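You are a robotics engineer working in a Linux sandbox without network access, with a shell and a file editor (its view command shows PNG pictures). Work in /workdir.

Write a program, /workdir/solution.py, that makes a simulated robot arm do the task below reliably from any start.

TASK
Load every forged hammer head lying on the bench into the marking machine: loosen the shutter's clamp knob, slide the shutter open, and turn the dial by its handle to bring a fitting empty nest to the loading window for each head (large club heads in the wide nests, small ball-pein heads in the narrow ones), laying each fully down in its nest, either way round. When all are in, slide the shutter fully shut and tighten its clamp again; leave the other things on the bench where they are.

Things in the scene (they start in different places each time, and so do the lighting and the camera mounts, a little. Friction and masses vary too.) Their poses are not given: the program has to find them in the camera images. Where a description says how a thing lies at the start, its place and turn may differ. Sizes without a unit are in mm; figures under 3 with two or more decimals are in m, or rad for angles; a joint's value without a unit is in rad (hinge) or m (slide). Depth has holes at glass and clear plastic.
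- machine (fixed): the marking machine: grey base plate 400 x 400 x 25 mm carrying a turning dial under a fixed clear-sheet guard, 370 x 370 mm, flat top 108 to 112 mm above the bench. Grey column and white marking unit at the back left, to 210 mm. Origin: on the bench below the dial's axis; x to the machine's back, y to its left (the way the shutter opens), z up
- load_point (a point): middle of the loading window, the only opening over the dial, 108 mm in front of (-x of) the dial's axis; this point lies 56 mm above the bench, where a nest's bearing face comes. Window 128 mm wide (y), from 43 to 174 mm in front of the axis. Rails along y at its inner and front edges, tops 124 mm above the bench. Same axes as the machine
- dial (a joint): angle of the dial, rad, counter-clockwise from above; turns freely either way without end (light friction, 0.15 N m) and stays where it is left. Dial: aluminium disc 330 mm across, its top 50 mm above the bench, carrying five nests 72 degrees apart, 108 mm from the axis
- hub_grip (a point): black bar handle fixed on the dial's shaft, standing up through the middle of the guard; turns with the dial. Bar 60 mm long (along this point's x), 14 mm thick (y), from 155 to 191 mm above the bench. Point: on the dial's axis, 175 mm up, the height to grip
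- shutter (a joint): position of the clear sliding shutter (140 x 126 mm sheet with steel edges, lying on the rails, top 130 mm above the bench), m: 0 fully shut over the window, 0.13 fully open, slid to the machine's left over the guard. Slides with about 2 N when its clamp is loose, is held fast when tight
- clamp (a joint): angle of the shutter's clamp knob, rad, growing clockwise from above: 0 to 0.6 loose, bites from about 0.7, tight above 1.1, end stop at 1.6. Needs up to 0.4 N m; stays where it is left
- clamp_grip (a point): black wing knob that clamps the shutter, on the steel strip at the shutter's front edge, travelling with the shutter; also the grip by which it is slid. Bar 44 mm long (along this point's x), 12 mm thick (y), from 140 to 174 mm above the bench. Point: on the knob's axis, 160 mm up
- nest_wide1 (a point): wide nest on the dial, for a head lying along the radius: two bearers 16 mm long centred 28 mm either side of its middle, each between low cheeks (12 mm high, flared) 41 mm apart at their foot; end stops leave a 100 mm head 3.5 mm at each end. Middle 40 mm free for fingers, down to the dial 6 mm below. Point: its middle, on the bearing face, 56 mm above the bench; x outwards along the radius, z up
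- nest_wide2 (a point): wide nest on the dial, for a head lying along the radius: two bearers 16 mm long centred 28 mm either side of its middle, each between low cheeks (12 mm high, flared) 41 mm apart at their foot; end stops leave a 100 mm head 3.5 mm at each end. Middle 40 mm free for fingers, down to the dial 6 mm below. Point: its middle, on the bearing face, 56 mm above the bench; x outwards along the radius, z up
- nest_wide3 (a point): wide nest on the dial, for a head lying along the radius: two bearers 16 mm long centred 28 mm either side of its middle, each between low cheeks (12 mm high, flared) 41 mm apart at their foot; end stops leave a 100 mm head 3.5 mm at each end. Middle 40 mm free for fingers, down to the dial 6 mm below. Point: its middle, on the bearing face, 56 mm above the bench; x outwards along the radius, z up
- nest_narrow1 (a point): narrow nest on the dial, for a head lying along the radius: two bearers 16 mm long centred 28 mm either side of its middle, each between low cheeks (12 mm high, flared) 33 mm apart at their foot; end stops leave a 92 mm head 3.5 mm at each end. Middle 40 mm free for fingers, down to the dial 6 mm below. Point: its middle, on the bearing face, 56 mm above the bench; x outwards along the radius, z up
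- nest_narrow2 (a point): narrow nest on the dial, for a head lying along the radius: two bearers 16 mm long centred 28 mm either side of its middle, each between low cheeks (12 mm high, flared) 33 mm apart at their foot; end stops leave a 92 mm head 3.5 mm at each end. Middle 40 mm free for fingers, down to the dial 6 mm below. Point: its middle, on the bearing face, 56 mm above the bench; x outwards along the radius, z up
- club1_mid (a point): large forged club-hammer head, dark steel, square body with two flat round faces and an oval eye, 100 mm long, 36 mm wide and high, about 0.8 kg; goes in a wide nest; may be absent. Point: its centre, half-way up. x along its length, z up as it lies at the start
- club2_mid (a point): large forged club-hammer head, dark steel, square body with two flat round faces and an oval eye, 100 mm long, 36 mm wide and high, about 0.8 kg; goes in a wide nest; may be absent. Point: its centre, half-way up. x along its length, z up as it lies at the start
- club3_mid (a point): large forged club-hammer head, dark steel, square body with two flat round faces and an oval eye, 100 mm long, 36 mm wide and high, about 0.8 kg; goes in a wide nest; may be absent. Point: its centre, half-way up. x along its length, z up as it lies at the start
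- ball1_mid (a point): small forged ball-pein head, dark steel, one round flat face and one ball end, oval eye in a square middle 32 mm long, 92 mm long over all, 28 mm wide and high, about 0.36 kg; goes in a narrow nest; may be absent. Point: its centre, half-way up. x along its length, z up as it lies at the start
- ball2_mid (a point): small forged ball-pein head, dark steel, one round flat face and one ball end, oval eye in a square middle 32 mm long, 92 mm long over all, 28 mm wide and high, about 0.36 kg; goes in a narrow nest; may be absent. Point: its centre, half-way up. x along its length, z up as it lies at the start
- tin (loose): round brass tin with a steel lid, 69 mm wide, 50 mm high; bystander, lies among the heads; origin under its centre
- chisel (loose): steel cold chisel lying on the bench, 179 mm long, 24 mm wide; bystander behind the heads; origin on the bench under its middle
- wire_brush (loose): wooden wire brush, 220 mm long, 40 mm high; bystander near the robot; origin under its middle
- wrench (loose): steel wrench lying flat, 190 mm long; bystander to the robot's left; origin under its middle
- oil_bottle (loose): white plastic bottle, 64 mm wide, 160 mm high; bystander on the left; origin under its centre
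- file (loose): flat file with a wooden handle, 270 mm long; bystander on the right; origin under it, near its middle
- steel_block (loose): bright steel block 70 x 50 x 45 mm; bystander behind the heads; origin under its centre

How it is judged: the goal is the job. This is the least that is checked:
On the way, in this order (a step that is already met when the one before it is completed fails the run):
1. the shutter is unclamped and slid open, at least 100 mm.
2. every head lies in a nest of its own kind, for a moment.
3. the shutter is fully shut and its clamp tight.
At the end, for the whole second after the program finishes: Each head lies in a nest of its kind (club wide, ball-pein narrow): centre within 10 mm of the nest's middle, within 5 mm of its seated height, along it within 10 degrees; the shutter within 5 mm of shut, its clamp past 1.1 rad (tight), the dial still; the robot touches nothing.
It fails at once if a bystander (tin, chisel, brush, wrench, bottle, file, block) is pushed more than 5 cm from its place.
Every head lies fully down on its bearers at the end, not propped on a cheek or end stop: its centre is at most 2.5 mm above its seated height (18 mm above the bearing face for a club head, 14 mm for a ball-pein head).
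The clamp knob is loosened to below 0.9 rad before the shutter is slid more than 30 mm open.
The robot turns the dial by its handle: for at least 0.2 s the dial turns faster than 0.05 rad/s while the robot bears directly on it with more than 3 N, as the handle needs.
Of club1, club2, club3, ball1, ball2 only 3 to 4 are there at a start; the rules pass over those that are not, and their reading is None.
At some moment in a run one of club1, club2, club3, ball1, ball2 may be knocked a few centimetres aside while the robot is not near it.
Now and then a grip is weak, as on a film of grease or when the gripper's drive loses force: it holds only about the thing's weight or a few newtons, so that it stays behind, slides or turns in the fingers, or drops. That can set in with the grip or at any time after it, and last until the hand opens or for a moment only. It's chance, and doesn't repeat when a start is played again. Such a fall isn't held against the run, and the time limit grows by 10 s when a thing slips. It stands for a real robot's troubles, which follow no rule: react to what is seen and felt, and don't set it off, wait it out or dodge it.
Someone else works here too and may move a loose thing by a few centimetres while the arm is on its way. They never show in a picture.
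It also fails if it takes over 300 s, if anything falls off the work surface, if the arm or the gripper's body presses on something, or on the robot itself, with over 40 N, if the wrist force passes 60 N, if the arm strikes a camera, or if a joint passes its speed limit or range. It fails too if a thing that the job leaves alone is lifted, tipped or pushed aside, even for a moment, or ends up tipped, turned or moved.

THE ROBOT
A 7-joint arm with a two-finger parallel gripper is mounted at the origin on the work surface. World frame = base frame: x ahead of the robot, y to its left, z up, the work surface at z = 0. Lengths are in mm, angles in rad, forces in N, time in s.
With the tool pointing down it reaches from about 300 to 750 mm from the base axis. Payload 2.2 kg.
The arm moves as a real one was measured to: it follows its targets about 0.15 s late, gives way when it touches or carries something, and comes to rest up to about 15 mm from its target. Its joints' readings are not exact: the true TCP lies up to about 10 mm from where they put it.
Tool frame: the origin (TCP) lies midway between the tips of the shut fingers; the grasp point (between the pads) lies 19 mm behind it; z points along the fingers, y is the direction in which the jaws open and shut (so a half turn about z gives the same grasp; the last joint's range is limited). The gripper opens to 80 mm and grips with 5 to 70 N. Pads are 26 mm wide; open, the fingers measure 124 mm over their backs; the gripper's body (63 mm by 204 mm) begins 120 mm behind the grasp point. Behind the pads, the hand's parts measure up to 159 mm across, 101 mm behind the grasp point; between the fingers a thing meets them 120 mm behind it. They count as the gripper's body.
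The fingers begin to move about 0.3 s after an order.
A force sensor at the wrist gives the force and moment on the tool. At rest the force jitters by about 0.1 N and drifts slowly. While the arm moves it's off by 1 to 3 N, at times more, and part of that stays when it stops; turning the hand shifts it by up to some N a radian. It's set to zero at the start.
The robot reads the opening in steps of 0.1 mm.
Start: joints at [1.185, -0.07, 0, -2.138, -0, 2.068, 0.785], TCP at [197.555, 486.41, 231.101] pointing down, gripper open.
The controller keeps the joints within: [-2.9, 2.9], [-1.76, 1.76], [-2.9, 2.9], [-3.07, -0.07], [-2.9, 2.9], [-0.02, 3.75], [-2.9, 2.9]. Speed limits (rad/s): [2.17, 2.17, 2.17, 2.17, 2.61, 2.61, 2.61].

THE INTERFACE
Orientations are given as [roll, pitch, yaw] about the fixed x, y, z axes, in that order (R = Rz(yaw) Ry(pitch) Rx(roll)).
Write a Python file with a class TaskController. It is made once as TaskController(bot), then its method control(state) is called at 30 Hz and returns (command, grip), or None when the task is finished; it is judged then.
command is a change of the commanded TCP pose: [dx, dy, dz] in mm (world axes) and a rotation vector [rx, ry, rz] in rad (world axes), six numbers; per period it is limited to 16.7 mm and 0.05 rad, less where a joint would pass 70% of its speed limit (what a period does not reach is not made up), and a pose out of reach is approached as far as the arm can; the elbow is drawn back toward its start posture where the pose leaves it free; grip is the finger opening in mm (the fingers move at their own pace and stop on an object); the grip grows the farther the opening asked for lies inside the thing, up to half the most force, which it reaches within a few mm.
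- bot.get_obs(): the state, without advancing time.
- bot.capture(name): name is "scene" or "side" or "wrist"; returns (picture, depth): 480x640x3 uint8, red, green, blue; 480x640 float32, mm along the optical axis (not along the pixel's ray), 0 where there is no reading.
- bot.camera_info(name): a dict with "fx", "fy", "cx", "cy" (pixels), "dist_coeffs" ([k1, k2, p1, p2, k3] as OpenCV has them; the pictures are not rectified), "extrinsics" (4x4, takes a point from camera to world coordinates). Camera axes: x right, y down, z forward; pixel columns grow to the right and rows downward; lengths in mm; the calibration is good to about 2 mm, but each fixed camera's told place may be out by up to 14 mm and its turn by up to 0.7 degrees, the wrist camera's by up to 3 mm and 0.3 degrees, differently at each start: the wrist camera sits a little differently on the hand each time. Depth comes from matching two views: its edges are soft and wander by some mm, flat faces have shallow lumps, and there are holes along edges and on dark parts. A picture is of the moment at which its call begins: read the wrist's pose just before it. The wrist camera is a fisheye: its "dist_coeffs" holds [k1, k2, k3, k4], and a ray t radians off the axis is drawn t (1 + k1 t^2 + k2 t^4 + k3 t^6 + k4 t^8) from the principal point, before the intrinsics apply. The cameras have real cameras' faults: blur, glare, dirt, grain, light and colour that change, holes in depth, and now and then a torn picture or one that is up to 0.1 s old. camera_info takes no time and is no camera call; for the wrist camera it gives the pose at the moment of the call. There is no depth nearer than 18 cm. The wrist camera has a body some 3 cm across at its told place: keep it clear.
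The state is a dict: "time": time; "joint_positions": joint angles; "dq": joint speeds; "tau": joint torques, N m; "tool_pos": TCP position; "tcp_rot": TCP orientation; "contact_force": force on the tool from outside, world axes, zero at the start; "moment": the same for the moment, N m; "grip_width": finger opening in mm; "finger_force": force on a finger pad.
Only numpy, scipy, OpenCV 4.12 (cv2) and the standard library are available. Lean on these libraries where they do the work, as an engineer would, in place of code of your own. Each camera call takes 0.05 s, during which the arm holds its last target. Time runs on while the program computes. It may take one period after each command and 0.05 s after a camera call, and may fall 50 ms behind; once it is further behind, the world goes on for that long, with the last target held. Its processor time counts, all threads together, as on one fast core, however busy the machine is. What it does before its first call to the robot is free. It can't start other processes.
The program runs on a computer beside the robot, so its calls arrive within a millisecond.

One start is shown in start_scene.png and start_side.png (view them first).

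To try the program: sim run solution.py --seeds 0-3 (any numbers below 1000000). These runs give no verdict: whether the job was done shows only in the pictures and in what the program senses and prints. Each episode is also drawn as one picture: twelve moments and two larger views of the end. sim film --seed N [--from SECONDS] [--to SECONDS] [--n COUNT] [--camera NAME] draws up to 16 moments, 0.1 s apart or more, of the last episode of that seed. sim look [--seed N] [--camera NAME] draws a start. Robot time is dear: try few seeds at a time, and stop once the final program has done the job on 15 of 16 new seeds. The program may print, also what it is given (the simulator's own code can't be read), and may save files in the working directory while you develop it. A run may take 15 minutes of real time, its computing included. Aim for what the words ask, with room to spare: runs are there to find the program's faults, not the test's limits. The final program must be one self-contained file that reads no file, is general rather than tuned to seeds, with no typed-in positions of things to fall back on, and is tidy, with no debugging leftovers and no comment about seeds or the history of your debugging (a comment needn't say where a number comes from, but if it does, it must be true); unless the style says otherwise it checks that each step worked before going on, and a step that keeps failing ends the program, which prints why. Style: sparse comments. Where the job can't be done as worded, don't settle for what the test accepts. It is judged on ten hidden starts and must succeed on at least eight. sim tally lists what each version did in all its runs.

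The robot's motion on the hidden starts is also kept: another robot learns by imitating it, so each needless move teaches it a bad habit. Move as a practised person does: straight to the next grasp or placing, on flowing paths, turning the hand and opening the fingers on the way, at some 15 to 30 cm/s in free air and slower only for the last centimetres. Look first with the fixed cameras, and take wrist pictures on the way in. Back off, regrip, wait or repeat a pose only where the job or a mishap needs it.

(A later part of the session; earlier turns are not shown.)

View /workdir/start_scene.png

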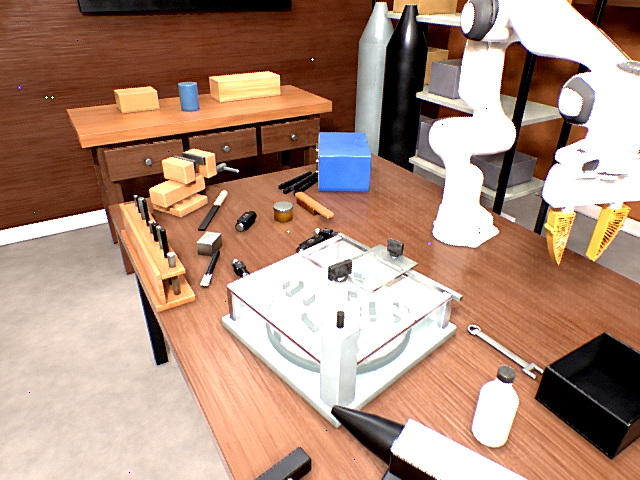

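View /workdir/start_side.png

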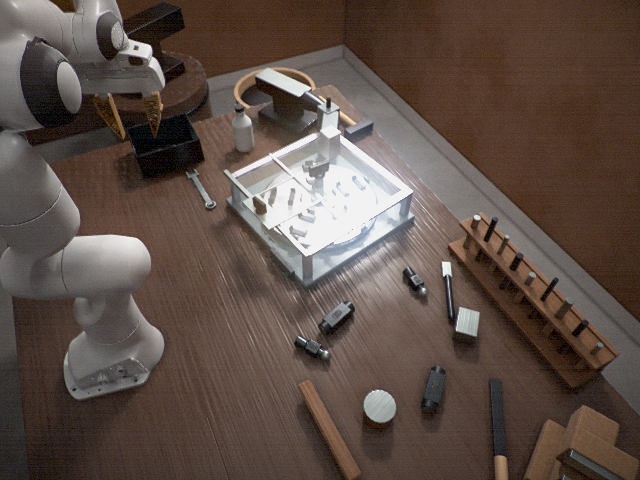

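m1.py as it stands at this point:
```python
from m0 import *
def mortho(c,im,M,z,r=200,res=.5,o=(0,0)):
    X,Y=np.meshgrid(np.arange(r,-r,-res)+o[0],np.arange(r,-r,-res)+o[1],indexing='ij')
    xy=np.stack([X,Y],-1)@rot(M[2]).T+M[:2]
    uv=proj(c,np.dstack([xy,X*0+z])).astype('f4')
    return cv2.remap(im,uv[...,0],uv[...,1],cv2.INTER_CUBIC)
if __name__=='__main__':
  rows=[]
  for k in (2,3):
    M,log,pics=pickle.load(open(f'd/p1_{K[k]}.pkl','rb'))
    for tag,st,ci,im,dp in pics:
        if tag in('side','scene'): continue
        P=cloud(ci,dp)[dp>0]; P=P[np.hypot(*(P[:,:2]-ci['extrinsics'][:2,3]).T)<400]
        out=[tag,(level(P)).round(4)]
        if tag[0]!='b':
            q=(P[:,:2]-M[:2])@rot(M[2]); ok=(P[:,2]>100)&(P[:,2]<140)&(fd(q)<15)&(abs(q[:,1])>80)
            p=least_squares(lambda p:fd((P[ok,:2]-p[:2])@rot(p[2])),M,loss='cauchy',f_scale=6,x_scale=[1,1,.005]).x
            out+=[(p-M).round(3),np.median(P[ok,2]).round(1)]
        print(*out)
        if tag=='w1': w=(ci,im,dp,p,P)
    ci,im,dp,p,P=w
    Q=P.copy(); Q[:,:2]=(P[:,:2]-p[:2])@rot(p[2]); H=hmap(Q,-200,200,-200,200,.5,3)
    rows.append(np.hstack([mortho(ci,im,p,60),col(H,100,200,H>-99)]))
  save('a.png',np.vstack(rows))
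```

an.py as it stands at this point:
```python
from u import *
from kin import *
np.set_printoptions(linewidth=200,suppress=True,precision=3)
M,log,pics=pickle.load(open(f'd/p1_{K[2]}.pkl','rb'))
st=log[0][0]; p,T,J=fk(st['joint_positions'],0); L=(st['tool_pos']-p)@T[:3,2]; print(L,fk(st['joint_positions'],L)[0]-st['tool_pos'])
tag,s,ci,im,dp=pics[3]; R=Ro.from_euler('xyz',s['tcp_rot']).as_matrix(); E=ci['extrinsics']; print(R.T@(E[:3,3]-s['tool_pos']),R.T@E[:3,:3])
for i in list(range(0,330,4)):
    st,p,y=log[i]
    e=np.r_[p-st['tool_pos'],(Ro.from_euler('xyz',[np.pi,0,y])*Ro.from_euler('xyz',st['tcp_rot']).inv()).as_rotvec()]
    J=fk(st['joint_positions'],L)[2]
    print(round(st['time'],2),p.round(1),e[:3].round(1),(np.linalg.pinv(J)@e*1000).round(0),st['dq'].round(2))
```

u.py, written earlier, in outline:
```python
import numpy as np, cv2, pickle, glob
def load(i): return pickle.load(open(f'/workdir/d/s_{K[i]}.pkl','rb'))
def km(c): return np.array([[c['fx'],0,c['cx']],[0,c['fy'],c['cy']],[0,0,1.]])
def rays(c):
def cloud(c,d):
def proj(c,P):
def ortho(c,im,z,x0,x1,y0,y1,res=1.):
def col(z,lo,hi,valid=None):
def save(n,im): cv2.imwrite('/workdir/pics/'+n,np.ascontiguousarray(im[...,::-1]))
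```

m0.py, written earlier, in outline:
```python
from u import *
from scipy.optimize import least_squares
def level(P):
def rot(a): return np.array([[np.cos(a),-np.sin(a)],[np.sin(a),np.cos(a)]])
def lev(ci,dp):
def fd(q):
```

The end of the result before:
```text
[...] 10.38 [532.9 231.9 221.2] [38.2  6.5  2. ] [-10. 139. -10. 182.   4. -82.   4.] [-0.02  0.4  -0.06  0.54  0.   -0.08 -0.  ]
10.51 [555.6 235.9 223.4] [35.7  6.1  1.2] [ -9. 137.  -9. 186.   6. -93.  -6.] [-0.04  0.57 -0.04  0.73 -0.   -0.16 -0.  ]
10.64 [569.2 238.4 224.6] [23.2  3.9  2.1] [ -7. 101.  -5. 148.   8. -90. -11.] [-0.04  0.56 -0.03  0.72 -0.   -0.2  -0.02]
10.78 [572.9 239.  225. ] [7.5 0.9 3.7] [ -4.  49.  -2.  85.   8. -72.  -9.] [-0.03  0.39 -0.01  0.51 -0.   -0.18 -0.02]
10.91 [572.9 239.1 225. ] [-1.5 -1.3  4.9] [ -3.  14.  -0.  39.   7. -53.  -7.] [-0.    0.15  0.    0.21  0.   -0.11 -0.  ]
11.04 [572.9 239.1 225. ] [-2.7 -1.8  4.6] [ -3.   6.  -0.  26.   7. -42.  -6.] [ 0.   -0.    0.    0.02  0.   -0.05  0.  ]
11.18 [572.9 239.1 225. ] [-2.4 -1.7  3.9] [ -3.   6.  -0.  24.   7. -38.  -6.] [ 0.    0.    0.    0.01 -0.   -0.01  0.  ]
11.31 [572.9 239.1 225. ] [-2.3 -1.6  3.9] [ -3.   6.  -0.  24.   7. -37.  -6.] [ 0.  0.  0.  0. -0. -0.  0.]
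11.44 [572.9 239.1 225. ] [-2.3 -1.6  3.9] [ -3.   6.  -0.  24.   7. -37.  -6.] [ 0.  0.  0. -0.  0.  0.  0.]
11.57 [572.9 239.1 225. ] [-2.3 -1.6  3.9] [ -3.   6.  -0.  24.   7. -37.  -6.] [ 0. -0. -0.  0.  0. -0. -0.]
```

```bash
cd /workdir; cat > an.py <<'E'
from m1 import *
np.set_printoptions(linewidth=200,suppress=True,precision=2)
for k in (2,3):
  M,log,pics=pickle.load(open(f'd/p1_{K[k]}.pkl','rb'))
  for tag,st,ci,im,dp in pics:
    if tag[0]!='b': continue
    C=cloud(ci,dp); P=C[dp>0]; P=P[np.hypot(*(P[:,:2]-ci['extrinsics'][:2,3]).T)<400]; c=level(P)
    h=C[...,2]-C[...,:2]@c[:2]-c[2]
    m=((h>44)&(h<56)&(dp>0)).astype('u1'); m=cv2.morphologyEx(m,cv2.MORPH_CLOSE,np.ones((3,3)))
    n,l,s,ce=cv2.connectedComponentsWithStats(m)
    for j in range(1,n):
        q=C[(l==j)&(dp>0)]
        if len(q)<400: continue
        (x,y),r=cv2.minEnclosingCircle(q[:,:2].astype('f4'))
        if r<39: print(k,tag,np.array([x,y,r,np.median(h[l==j]),np.median(q[:,2])]))
D={p[0]:p for p in pics}
r=[cv2.resize(D['b2'][3][160:300,330:470],None,fx=6,fy=6,interpolation=cv2.INTER_CUBIC)]
M,log,pics=pickle.load(open(f'd/p1_{K[2]}.pkl','rb'));D={p[0]:p for p in pics}
r+=[cv2.resize(D['b4'][3][90:230,340:480],None,fx=6,fy=6,interpolation=cv2.INTER_CUBIC)]
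save('a.png',np.hstack(r))
E
python3 an.py
```

View /workdir/pics/a.png

```text
2 b1 [ 640.   -341.2    34.89   49.81   57.38]
2 b1 [ 639.27 -341.2    34.76   49.8    57.38]
2 b2 [ 639.93 -338.56   35.23   49.81   57.22]
2 b2 [ 639.84 -338.82   35.02   49.75   57.17]
2 b3 [ 641.7  -335.02   35.5    49.85   56.86]
2 b3 [ 641.27 -334.83   35.2    49.77   56.74]
2 b4 [ 640.72 -339.74   36.08   49.78   57.15]
2 b4 [ 641.12 -339.9    35.65   49.79   57.14]
3 b1 [ 568.38 -196.24   34.35   50.02   54.85]
3 b1 [ 568.02 -195.84   34.22   49.95   54.84]
3 b2 [ 764.69 -305.42   30.6    45.03   53.79]
3 b2 [ 567.66 -193.23   34.46   49.98   54.77]
3 b2 [ 766.66 -304.74   30.35   44.91   53.73]
3 b2 [ 567.87 -193.21   34.7    49.92   54.75]
3 b3 [ 568.58 -193.72   34.2    49.9    55.2 ]
3 b3 [ 568.11 -191.93   35.53   49.94   55.23]
3 b4 [ 567.94 -193.43   34.43   49.96   54.53]
3 b4 [ 568.   -193.43   34.43   50.     54.55]
```

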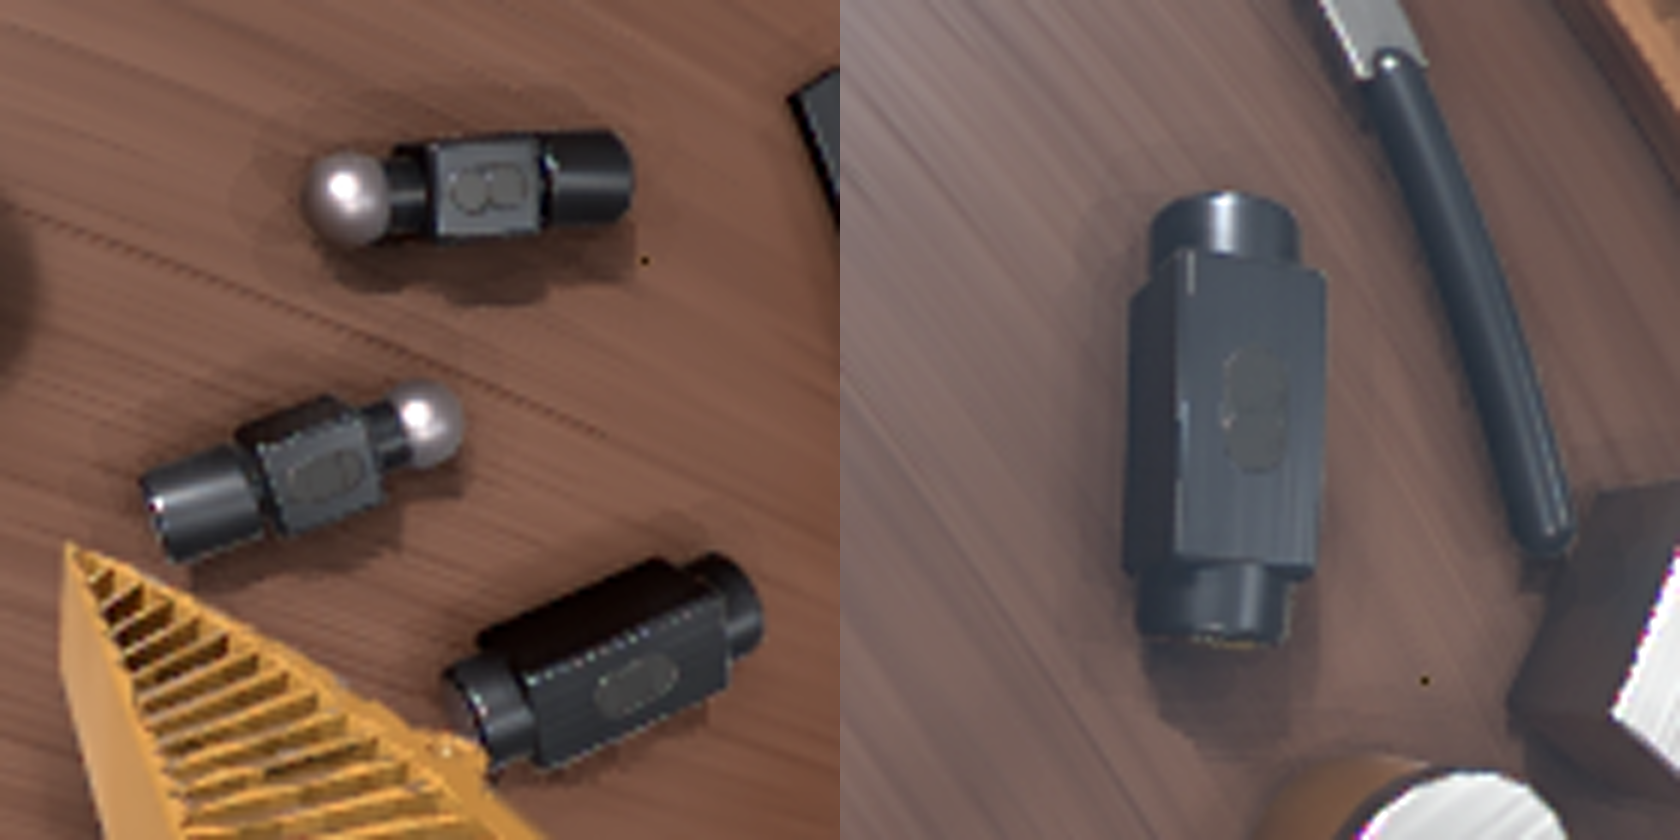

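```bash
cd /workdir; mkdir -p src; cat > src/a_head.py <<'E'
"""Loads the hammer heads on the bench into the marking machine's dial."""
from collections import deque
from dataclasses import dataclass
from itertools import combinations, permutations

import cv2
import numpy as np
from scipy.optimize import least_squares
from scipy.spatial.transform import Rotation

cv2.setNumThreads(1)

PERIOD = 1 / 30


class Failure(Exception):
    pass


def rot2(a):
    return np.array([[np.cos(a), -np.sin(a)], [np.sin(a), np.cos(a)]])


def wrap(a, period=2 * np.pi):
    return (a + period / 2) % period - period / 2


def to_world(pose, xy):
    return np.asarray(xy, float) @ rot2(pose[2]).T + pose[:2]


def to_local(pose, xy):
    return (np.asarray(xy, float) - pose[:2]) @ rot2(pose[2])


E
cat > src/b_arm.py <<'E'
# ---------------------------------------------------------------- motion

LINKS = [(0, 333, 0), (0, 0, -1), (0, 316, 1), (82.5, 0, 1), (-82.5, 384, -1), (0, 0, 1), (88, 0, 1)]
JOINT_PLAY = np.array([4, 4, 5, 10, 10, 22, 20]) * 1e-3
JOINT_STEP = np.array([2.17] * 4 + [2.61] * 3) * 0.62 * PERIOD
TRIM_LIMIT = np.array([22, 22, 22, 0.08, 0.08, 0.15])


def jacobian(joints, tcp):
    frame, axes, origins = np.eye(4), [], []
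    for (a, d, sa), q in zip(LINKS, joints):
        ca, c, s = 1 - abs(sa), np.cos(q), np.sin(q)
        frame = frame @ [[c, -s, 0, a], [s * ca, c * ca, -sa, -d * sa], [s * sa, c * sa, ca, d * ca], [0, 0, 0, 1]]
        axes.append(frame[:3, 2])
        origins.append(frame[:3, 3])
    return np.vstack([np.cross(axes, tcp - np.array(origins)).T, np.transpose(axes)])


def ease(u):
    """Share of a move done at share u of its time: sine ramps and a short cruise."""
    u, ramp = min(max(u, 0.0), 1.0), 0.4
    if u > 0.5:
        return 1 - ease(1 - u)
    done = (u - ramp / np.pi * np.sin(np.pi * u / ramp)) / 2 if u < ramp else u - ramp / 2
    return done / (1 - ramp)


class Arm:
    """Follows a sum of overlapping smooth moves in (x, y, z, yaw), the tool pointing down."""

    def __init__(self, state):
        self.sent_pos = np.array(state["tool_pos"], float)
        self.sent_rot = Rotation.from_euler("xyz", state["tcp_rot"])
        self.pose = np.r_[self.sent_pos, state["tcp_rot"][2]]
        self.goal = self.pose.copy()
        self.ref = self.pose.copy()
        self.expected = self.pose.copy()
        self.moves = []
        self.history = deque(maxlen=12)
        self.clock = 0.0
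        self.time = state["time"]
        self.lean = np.zeros(2)  # tilt error of the joint readings, radial and tangential
        self.lean_used = np.zeros(2)
        self.trim, self.push, self.play = np.zeros(6), np.zeros(6), np.zeros(7)
        self.stiff = np.ones(6)  # 0 on axes that are left to give way
        self.force = np.zeros(3)
        self.grip = 80.0
        self.sense(state)

    def sense(self, state):
        self.state = state
        self.rot = Rotation.from_euler("xyz", state["tcp_rot"])
        self.pose = np.r_[state["tool_pos"], self.pose[3] + wrap(state["tcp_rot"][2] - self.pose[3])]
        self.force += 0.5 * (state["contact_force"] - self.force)
        self.width = state["grip_width"]

    def levelling(self, pos, lean=None):
        """Rotation from the orientation that is read to the true one."""
        lean = self.lean if lean is None else lean
        return Rotation.from_rotvec([*(rot2(np.arctan2(pos[1], pos[0])) @ lean), 0])

    def move(self, xy=None, z=None, yaw=None, speed=200.0, least=0.4, delay=0.0):
        """Adds a move to those under way and returns its duration."""
        goal = self.goal.copy()
        for part, value in ((slice(0, 2), xy), (2, z), (3, yaw)):
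            if value is not None:
                goal[part] = value
        delta = goal - self.goal
        duration = max(np.linalg.norm(delta[:3]) / speed, abs(delta[3]) / 0.85, least)
        self.moves.append((delta, self.clock + delay, duration))
        self.goal = goal
        return duration

    def halt(self):
        self.moves, self.goal = [], self.ref.copy()

    def left(self, axes=slice(0, 4)):
        """Seconds until the moves along the given axes end."""
        return max([t + span - self.clock for d, t, span in self.moves if np.any(d[axes])], default=0.0)

    def command(self):
        dt = float(np.clip(self.state["time"] - self.time, PERIOD, 0.12))
        self.time = self.state["time"]
        self.clock += min(dt, 2 * PERIOD)
        self.moves = [m for m in self.moves if m[1] + m[2] > self.clock]
        ref = self.goal - sum(d * (1 - ease((self.clock - t) / span)) for d, t, span in self.moves)
        step, self.ref = ref - self.ref, ref
        self.history.append((self.time, ref))
        late = next((r for t, r in reversed(self.history) if t <= self.time - 0.09), self.history[0][1])
        self.expected += (late - self.expected) * (1 - np.exp(-dt / 0.085))
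        self.lean_used += (self.lean - self.lean_used) * 0.15

        def attitude(pose):
            return self.levelling(pose, self.lean_used).inv() * Rotation.from_euler("xyz", [np.pi, 0, pose[3]])

        error = np.r_[self.expected[:3] - self.pose[:3], (attitude(self.expected) * self.rot.inv()).as_rotvec()]
        calm = 1 / (1 + (np.linalg.norm(step[:3]) / 5) ** 2 + (step[3] / 0.03) ** 2)
        error = np.clip(error, -TRIM_LIMIT / 3, TRIM_LIMIT / 3) * self.stiff * calm
        self.trim = np.clip(self.trim + 4.0 * error * min(dt, 0.07), -TRIM_LIMIT, TRIM_LIMIT)
        self.push += 0.4 * (0.7 * error - self.push)

        # Dry friction makes each joint trail its target, so lead it the way it is going.
        jac = jacobian(self.state["joint_positions"], self.pose[:3])
        inverse = np.linalg.pinv(jac)
        self.play = np.clip(self.play + np.clip(inverse @ np.r_[step[:3], 0, 0, step[3]] / 0.002, -0.4, 0.4), -1, 1)
        offset = self.trim + self.push + jac @ (self.play * JOINT_PLAY)

        turn = Rotation.from_rotvec(offset[3:]) * attitude(ref) * self.sent_rot.inv()
        out = np.r_[ref[:3] + offset[:3] - self.sent_pos, turn.as_rotvec()]
        out /= max(1, np.linalg.norm(out[:3]) / 16, np.linalg.norm(out[3:]) / 0.049,
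                   np.max(abs(inverse @ out) / JOINT_STEP))
        self.sent_pos += out[:3]
        self.sent_rot = Rotation.from_rotvec(out[3:]) * self.sent_rot
        return out, self.grip


E
cat > src/probe2.py <<'E'
import pickle
from u import cloud
from m0 import fit,lev,level
class TaskController:
    def __init__(s,bot):
        s.bot=bot; s.g=s.run(); s.log=[]; s.pics=[]; s.arm=None
    def control(s,st):
        if s.arm is None: s.arm=Arm(st)
        s.arm.sense(st)
        if next(s.g,'end')=='end':
            pickle.dump((s.M,s.log,s.pics),open(f'/workdir/d/p2_{s.key}.pkl','wb')); return None
        c=s.arm.command(); a=s.arm
        s.log.append((st,a.ref.copy(),a.expected.copy(),a.pose.copy(),a.trim.copy(),c))
        return c
    def snap(s,tag,c='wrist'):
        st=s.bot.get_obs(); ci=s.bot.camera_info(c); im,dp=s.bot.capture(c); s.pics.append((tag,st,ci,im,dp)); return ci,im,dp
    def wait(s,T):
        for i in range(int(T*30)): yield
    def go(s,tag,hold=.5,**k):
        a=s.arm; yield from s.wait(a.move(**k)+hold)
        print(tag,round(a.time,1),(a.pose-a.goal).round(3),a.force.round(1),a.state['moment'].round(2),a.width,round(a.state['finger_force'],1))
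        s.snap(tag)
    def run(s):
        ms=[]; arm=s.arm
        for c in ('scene','side'):
            ci,im,dp=s.snap(c,c); ms.append(fit(lev(ci,dp)[0]))
            if c=='scene': s.key=int(abs(ci['extrinsics'][0][3])*100)
        M=s.M=np.mean(ms,0)+[5,-7,-.012]; a=M[2]
        W=lambda x,y:to_world(M,[x,y])
        arm.lean=np.array([-.013,.019])*[1,1]; arm.grip=45
        yield from s.go('k1',xy=W(-195,0),z=240,yaw=a-1.3)
        yield from s.go('k2',z=190)
        yield from s.go('k3',z=146,speed=80)
        arm.grip=0; arm.stiff[:]=[0,0,1,1,1,0]
        yield from s.go('k4',hold=.6)
        arm.stiff[5]=1
        yield from s.go('k5',yaw=a-.3)
        yield from s.go('k6',xy=W(-195,128),speed=100)
        arm.grip=45
        yield from s.go('k7')
        arm.stiff[:]=1
        yield from s.go('k8',z=215)
        yield from s.go('w1',xy=W(-108,0),yaw=a); arm.grip=60
        yield from s.go('w2',xy=W(-165,0),z=150)
        yield from s.go('w3',xy=W(-108,0),z=150)
        yield from s.go('w4',z=100)
        yield from s.go('w5',z=215)
        ci,im,dp=s.snap('side','side'); P=lev(ci,dp)[0]
        for tag,xy,yaw in s.heads[s.key]:
            yield from s.go(tag+'1',xy=xy,z=200,yaw=yaw)
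            for z in (130,90,55): yield from s.go(tag+str(z),z=z,hold=.2)
    heads={107679:[('club',[570,-275],.15),('ball',[425,-185],0)],108305:[('club',[460,-460],-.45),('ball',[500,-305],-.5)]}
E
cat > mk.sh <<'E'
#!/bin/bash
# mk.sh out parts...
o=$1; shift; cat "$@" > $o; python3 -m py_compile $o
E
chmod +x mk.sh
python3 - <<'E'
s=open('src/probe2.py').read()
u=open('u.py').read(); m=open('m0.py').read()
u=u[u.index('def km'):u.index('def proj')]; m=m[m.index('def level'):m.index('if __name')]
open('probe2.py','w').write(open('src/a_head.py').read()+open('src/b_arm.py').read()+u+m+s.replace('from u import cloud\nfrom m0 import fit,lev,level\n',''))
import numpy as np
n=np.array([-.0205,.014,1]); print(np.cross(n,[0,0,1]))
E
```

```text
[ 0.014   0.0205 -0.    ]
```

```bash
cd /workdir; sed -i 's/np.array(\[-.013,.019\])/np.array([.013,.019])/' probe2.py; sim run probe2.py --seeds 0-1
```

```text
seed 0: ran (27.04 s, 0.24 s of it while the program computed)
  peaks (forces smoothed over 0.04 s; joint_speed as a share of its limit): {'wrist_N': 15.09, 'joint_speed': 0.56}
  printed:
    k1 3.5 [ 1.076 -0.734  0.699 -0.01 ] [ 0.4 -1.7 -0. ] [ 0.08 -0.04 -0.01] 44.982 0.0
    k2 4.4 [ 5.236  2.117  3.195 -0.   ] [ 0.3 -1.5  0.2] [ 0.05  0.02 -0.02] 44.982 0.0
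    k3 5.5 [5.360e+00 2.636e+00 5.915e+00 3.000e-03] [ 0.6 -1.9  1.3] [ 0.05 -0.04 -0.01] 44.982 0.0
    k4 6.6 [7.397e+00 5.557e+00 7.900e-01 6.000e-03] [ 4.7  1.4 -1. ] [ 1.05 -1.2  -0.1 ] 10.584 34.0
    k5 8.3 [8.367 6.327 0.751 0.019] [ 8.1 -0.5 -2.5] [ 0.06 -2.15 -0.03] 10.458 34.2
    k6 10.1 [ 7.092e+00  7.252e+00  7.900e-01 -2.000e-03] [ 7.  -1.8  2. ] [-0.07 -1.9  -0.04] 10.331999999999999 34.4
    k7 11.1 [-6.000e+00  9.029e+00  3.764e+00 -2.000e-03] [ 1.2 -1.1  0.4] [ 0.04 -0.01 -0.01] 44.982 0.0
    k8 12.0 [-6.045e+00 -2.289e+00 -6.300e+00  3.000e-03] [ 1.  -1.6 -1.2] [ 0.06 -0.03 -0.01] 44.982 0.0
    w1 13.3 [ 3.174 -2.752  5.992  0.008] [ 1.1 -0.9  0.8] [-0.06  0.   -0.02] 44.982 0.0
    w2 14.3 [ 2.51   0.711 10.967 -0.013] [ 1.  -1.   1.5] [-0.02  0.03 -0.02] 59.976 0.0
    w3 15.2 [ 1.97   2.944 -2.345  0.011] [ 1.2  0.3 -0.3] [ 0.1  -0.04 -0.  ] 59.976 0.0
    w4 16.2 [7.458e+00 1.178e+00 4.453e+00 5.000e-03] [ 1.1 -0.8  0.5] [ 0.02  0.05 -0.01] 59.976 0.0
    w5 17.3 [-4.149  0.602 -6.279 -0.008] [ 0.5 -0.5 -1.1] [ 0.07  0.05 -0.01] 59.976 0.0
    club1 20.1 [2.905 1.961 1.201 0.003] [ 0.7 -0.7 -0.1] [ 0.02  0.03 -0.01] 59.976 0.0
    club130 20.7 [ 2.1660e+00  1.4400e-01 -1.8766e+01  6.0000e-03] [ 0.5 -0.2 -3.5] [ 0.1   0.14 -0.01] 59.976 0.0
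    club90 21.4 [-2.6950e+00 -9.5100e-01 -1.2319e+01  3.0000e-03] [ 0.4 -0.3 -2.2] [-0.02  0.07 -0.  ] 59.976 0.0
    club55 22.0 [-3.2790e+00 -2.4820e+00 -1.0991e+01  3.0000e-03] [ 0.2 -0.5 -1.5] [-0.04  0.08 -0.01] 59.976 0.0
    ball1 23.6 [ 3.344 -4.45   0.224 -0.012] [ 0.5 -1.   0.1] [-0.   -0.03 -0.01] 59.976 0.0
    ball130 24.3 [ 3.0400e-01 -4.7390e+00 -1.5138e+01 -1.0000e-02] [ 0.7 -0.8 -2.5] [ 0.06  0.13 -0.02] 59.976 0.0
    ball90 24.9 [-8.160e-01  1.384e+00 -9.270e+00  1.000e-03] [ 0.5 -0.6 -1.6] [ 0.05  0.04 -0.01] 59.976 0.0
    ball55 25.6 [-2.368  0.814 -8.841  0.015] [ 0.6 -0.8 -1.6] [ 0.07  0.06 -0.01] 59.976 0.0
seed 1: ran (27.74 s, 0.17 s of it while the program computed)
  peaks (forces smoothed over 0.04 s; joint_speed as a share of its limit): {'wrist_N': 12.61, 'joint_speed': 0.55}
  printed:
    k1 3.2 [ 0.949 -0.809  1.627 -0.014] [-0.9  0.8 -0. ] [ 0.12 -0.03 -0.01] 44.982 0.0
    k2 4.2 [ 5.321e+00  2.305e+00  3.117e+00 -1.000e-03] [-1.1  0.6  0.5] [ 0.12  0.06 -0.01] 44.982 0.0
    k3 5.2 [4.688e+00 2.525e+00 5.539e+00 1.000e-03] [-0.7  0.8  0.6] [ 0.13 -0.   -0.01] 44.982 0.0
    k4 6.3 [ 3.145e+00  4.252e+00  1.734e+00 -1.000e-03] [1.  2.8 1.4] [ 0.69 -0.5  -0.15] 10.206 35.0
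    k5 8.0 [4.593 8.415 1.465 0.022] [5.  1.5 2.7] [ 0.45 -1.66 -0.01] 9.953999999999999 35.0
    k6 9.8 [ 2.9280e+00  1.0188e+01  1.2540e+00 -4.0000e-03] [ 2.9 -0.2 10.5] [ 0.06 -1.15 -0.12] 10.08 35.0
    k7 10.8 [-8.394e+00  7.761e+00 -9.610e-01  2.000e-03] [-1.   0.3  0.1] [ 0.07  0.05 -0.01] 44.982 0.0
    k8 11.7 [-6.658e+00 -2.445e+00 -6.783e+00  5.000e-03] [-0.7 -0.4 -0.7] [ 0.08  0.03 -0.01] 44.982 0.0
    w1 13.0 [ 4.983e+00 -4.351e+00  6.915e+00 -6.000e-03] [-0.1 -0.4  1.4] [-0.07 -0.03 -0.01] 44.982 0.0
    w2 14.0 [-5.030e-01  3.775e+00  9.161e+00  5.000e-03] [-0.5  0.1  1.1] [0.08 0.07 0.  ] 59.976 0.0
    w3 14.9 [ 3.369 -0.885 -3.729 -0.   ] [ 0.1 -0.7 -0.1] [ 0.   -0.04 -0.01] 59.976 0.0
    w4 15.9 [ 7.571e+00  1.645e+00  3.839e+00 -2.000e-03] [-0.2  0.2  0.6] [0.02 0.08 0.01] 59.976 0.0
    w5 17.0 [-4.322  0.662 -6.298 -0.   ] [-0.4  0.1 -1. ] [0.11 0.01 0.01] 59.976 0.0
    club1 20.8 [ 0.928 -0.653  0.557  0.006] [-1.3 -0.2 -0.1] [ 0.04  0.07 -0.  ] 59.976 0.0
    club130 21.5 [-9.2700e-01 -3.2050e+00 -1.8535e+01  1.0000e-02] [-1.4  0.3 -3.1] [ 0.09  0.07 -0.01] 59.976 0.0
    club90 22.1 [-2.8400e+00  1.8000e-02 -1.2542e+01 -2.0000e-03] [-1.2  0.6 -2.6] [ 0.03  0.09 -0.01] 59.976 0.0
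    club55 22.8 [-3.3110e+00 -4.7100e-01 -1.0972e+01 -1.0000e-03] [-1.3  0.1 -1.7] [ 0.05  0.1  -0.01] 59.976 0.0
    ball1 24.4 [-0.964 -0.184  2.1   -0.003] [-0.6  0.2  0.3] [ 0.1  -0.03 -0.  ] 59.976 0.0
    ball130 25.1 [ 1.6780e+00 -3.5300e+00 -1.7442e+01 -2.0000e-03] [-0.7  0.2 -2.8] [ 0.11  0.06 -0.01] 59.976 0.0
    ball90 25.7 [-8.7700e-01 -2.5000e-02 -1.1221e+01 -4.0000e-03] [-1.  -0.1 -2.4] [ 0.1   0.04 -0.01] 59.976 0.0
    ball55 26.4 [-1.5760e+00  1.2640e+00 -1.0083e+01 -5.0000e-03] [-1.4  0.4 -2.1] [ 0.1   0.06 -0.01] 59.976 0.0
seed 0 drawn, picture: /workdir/pics/film_12_0.png
seed 1 drawn, picture: /workdir/pics/film_12_1.png
2 run
```

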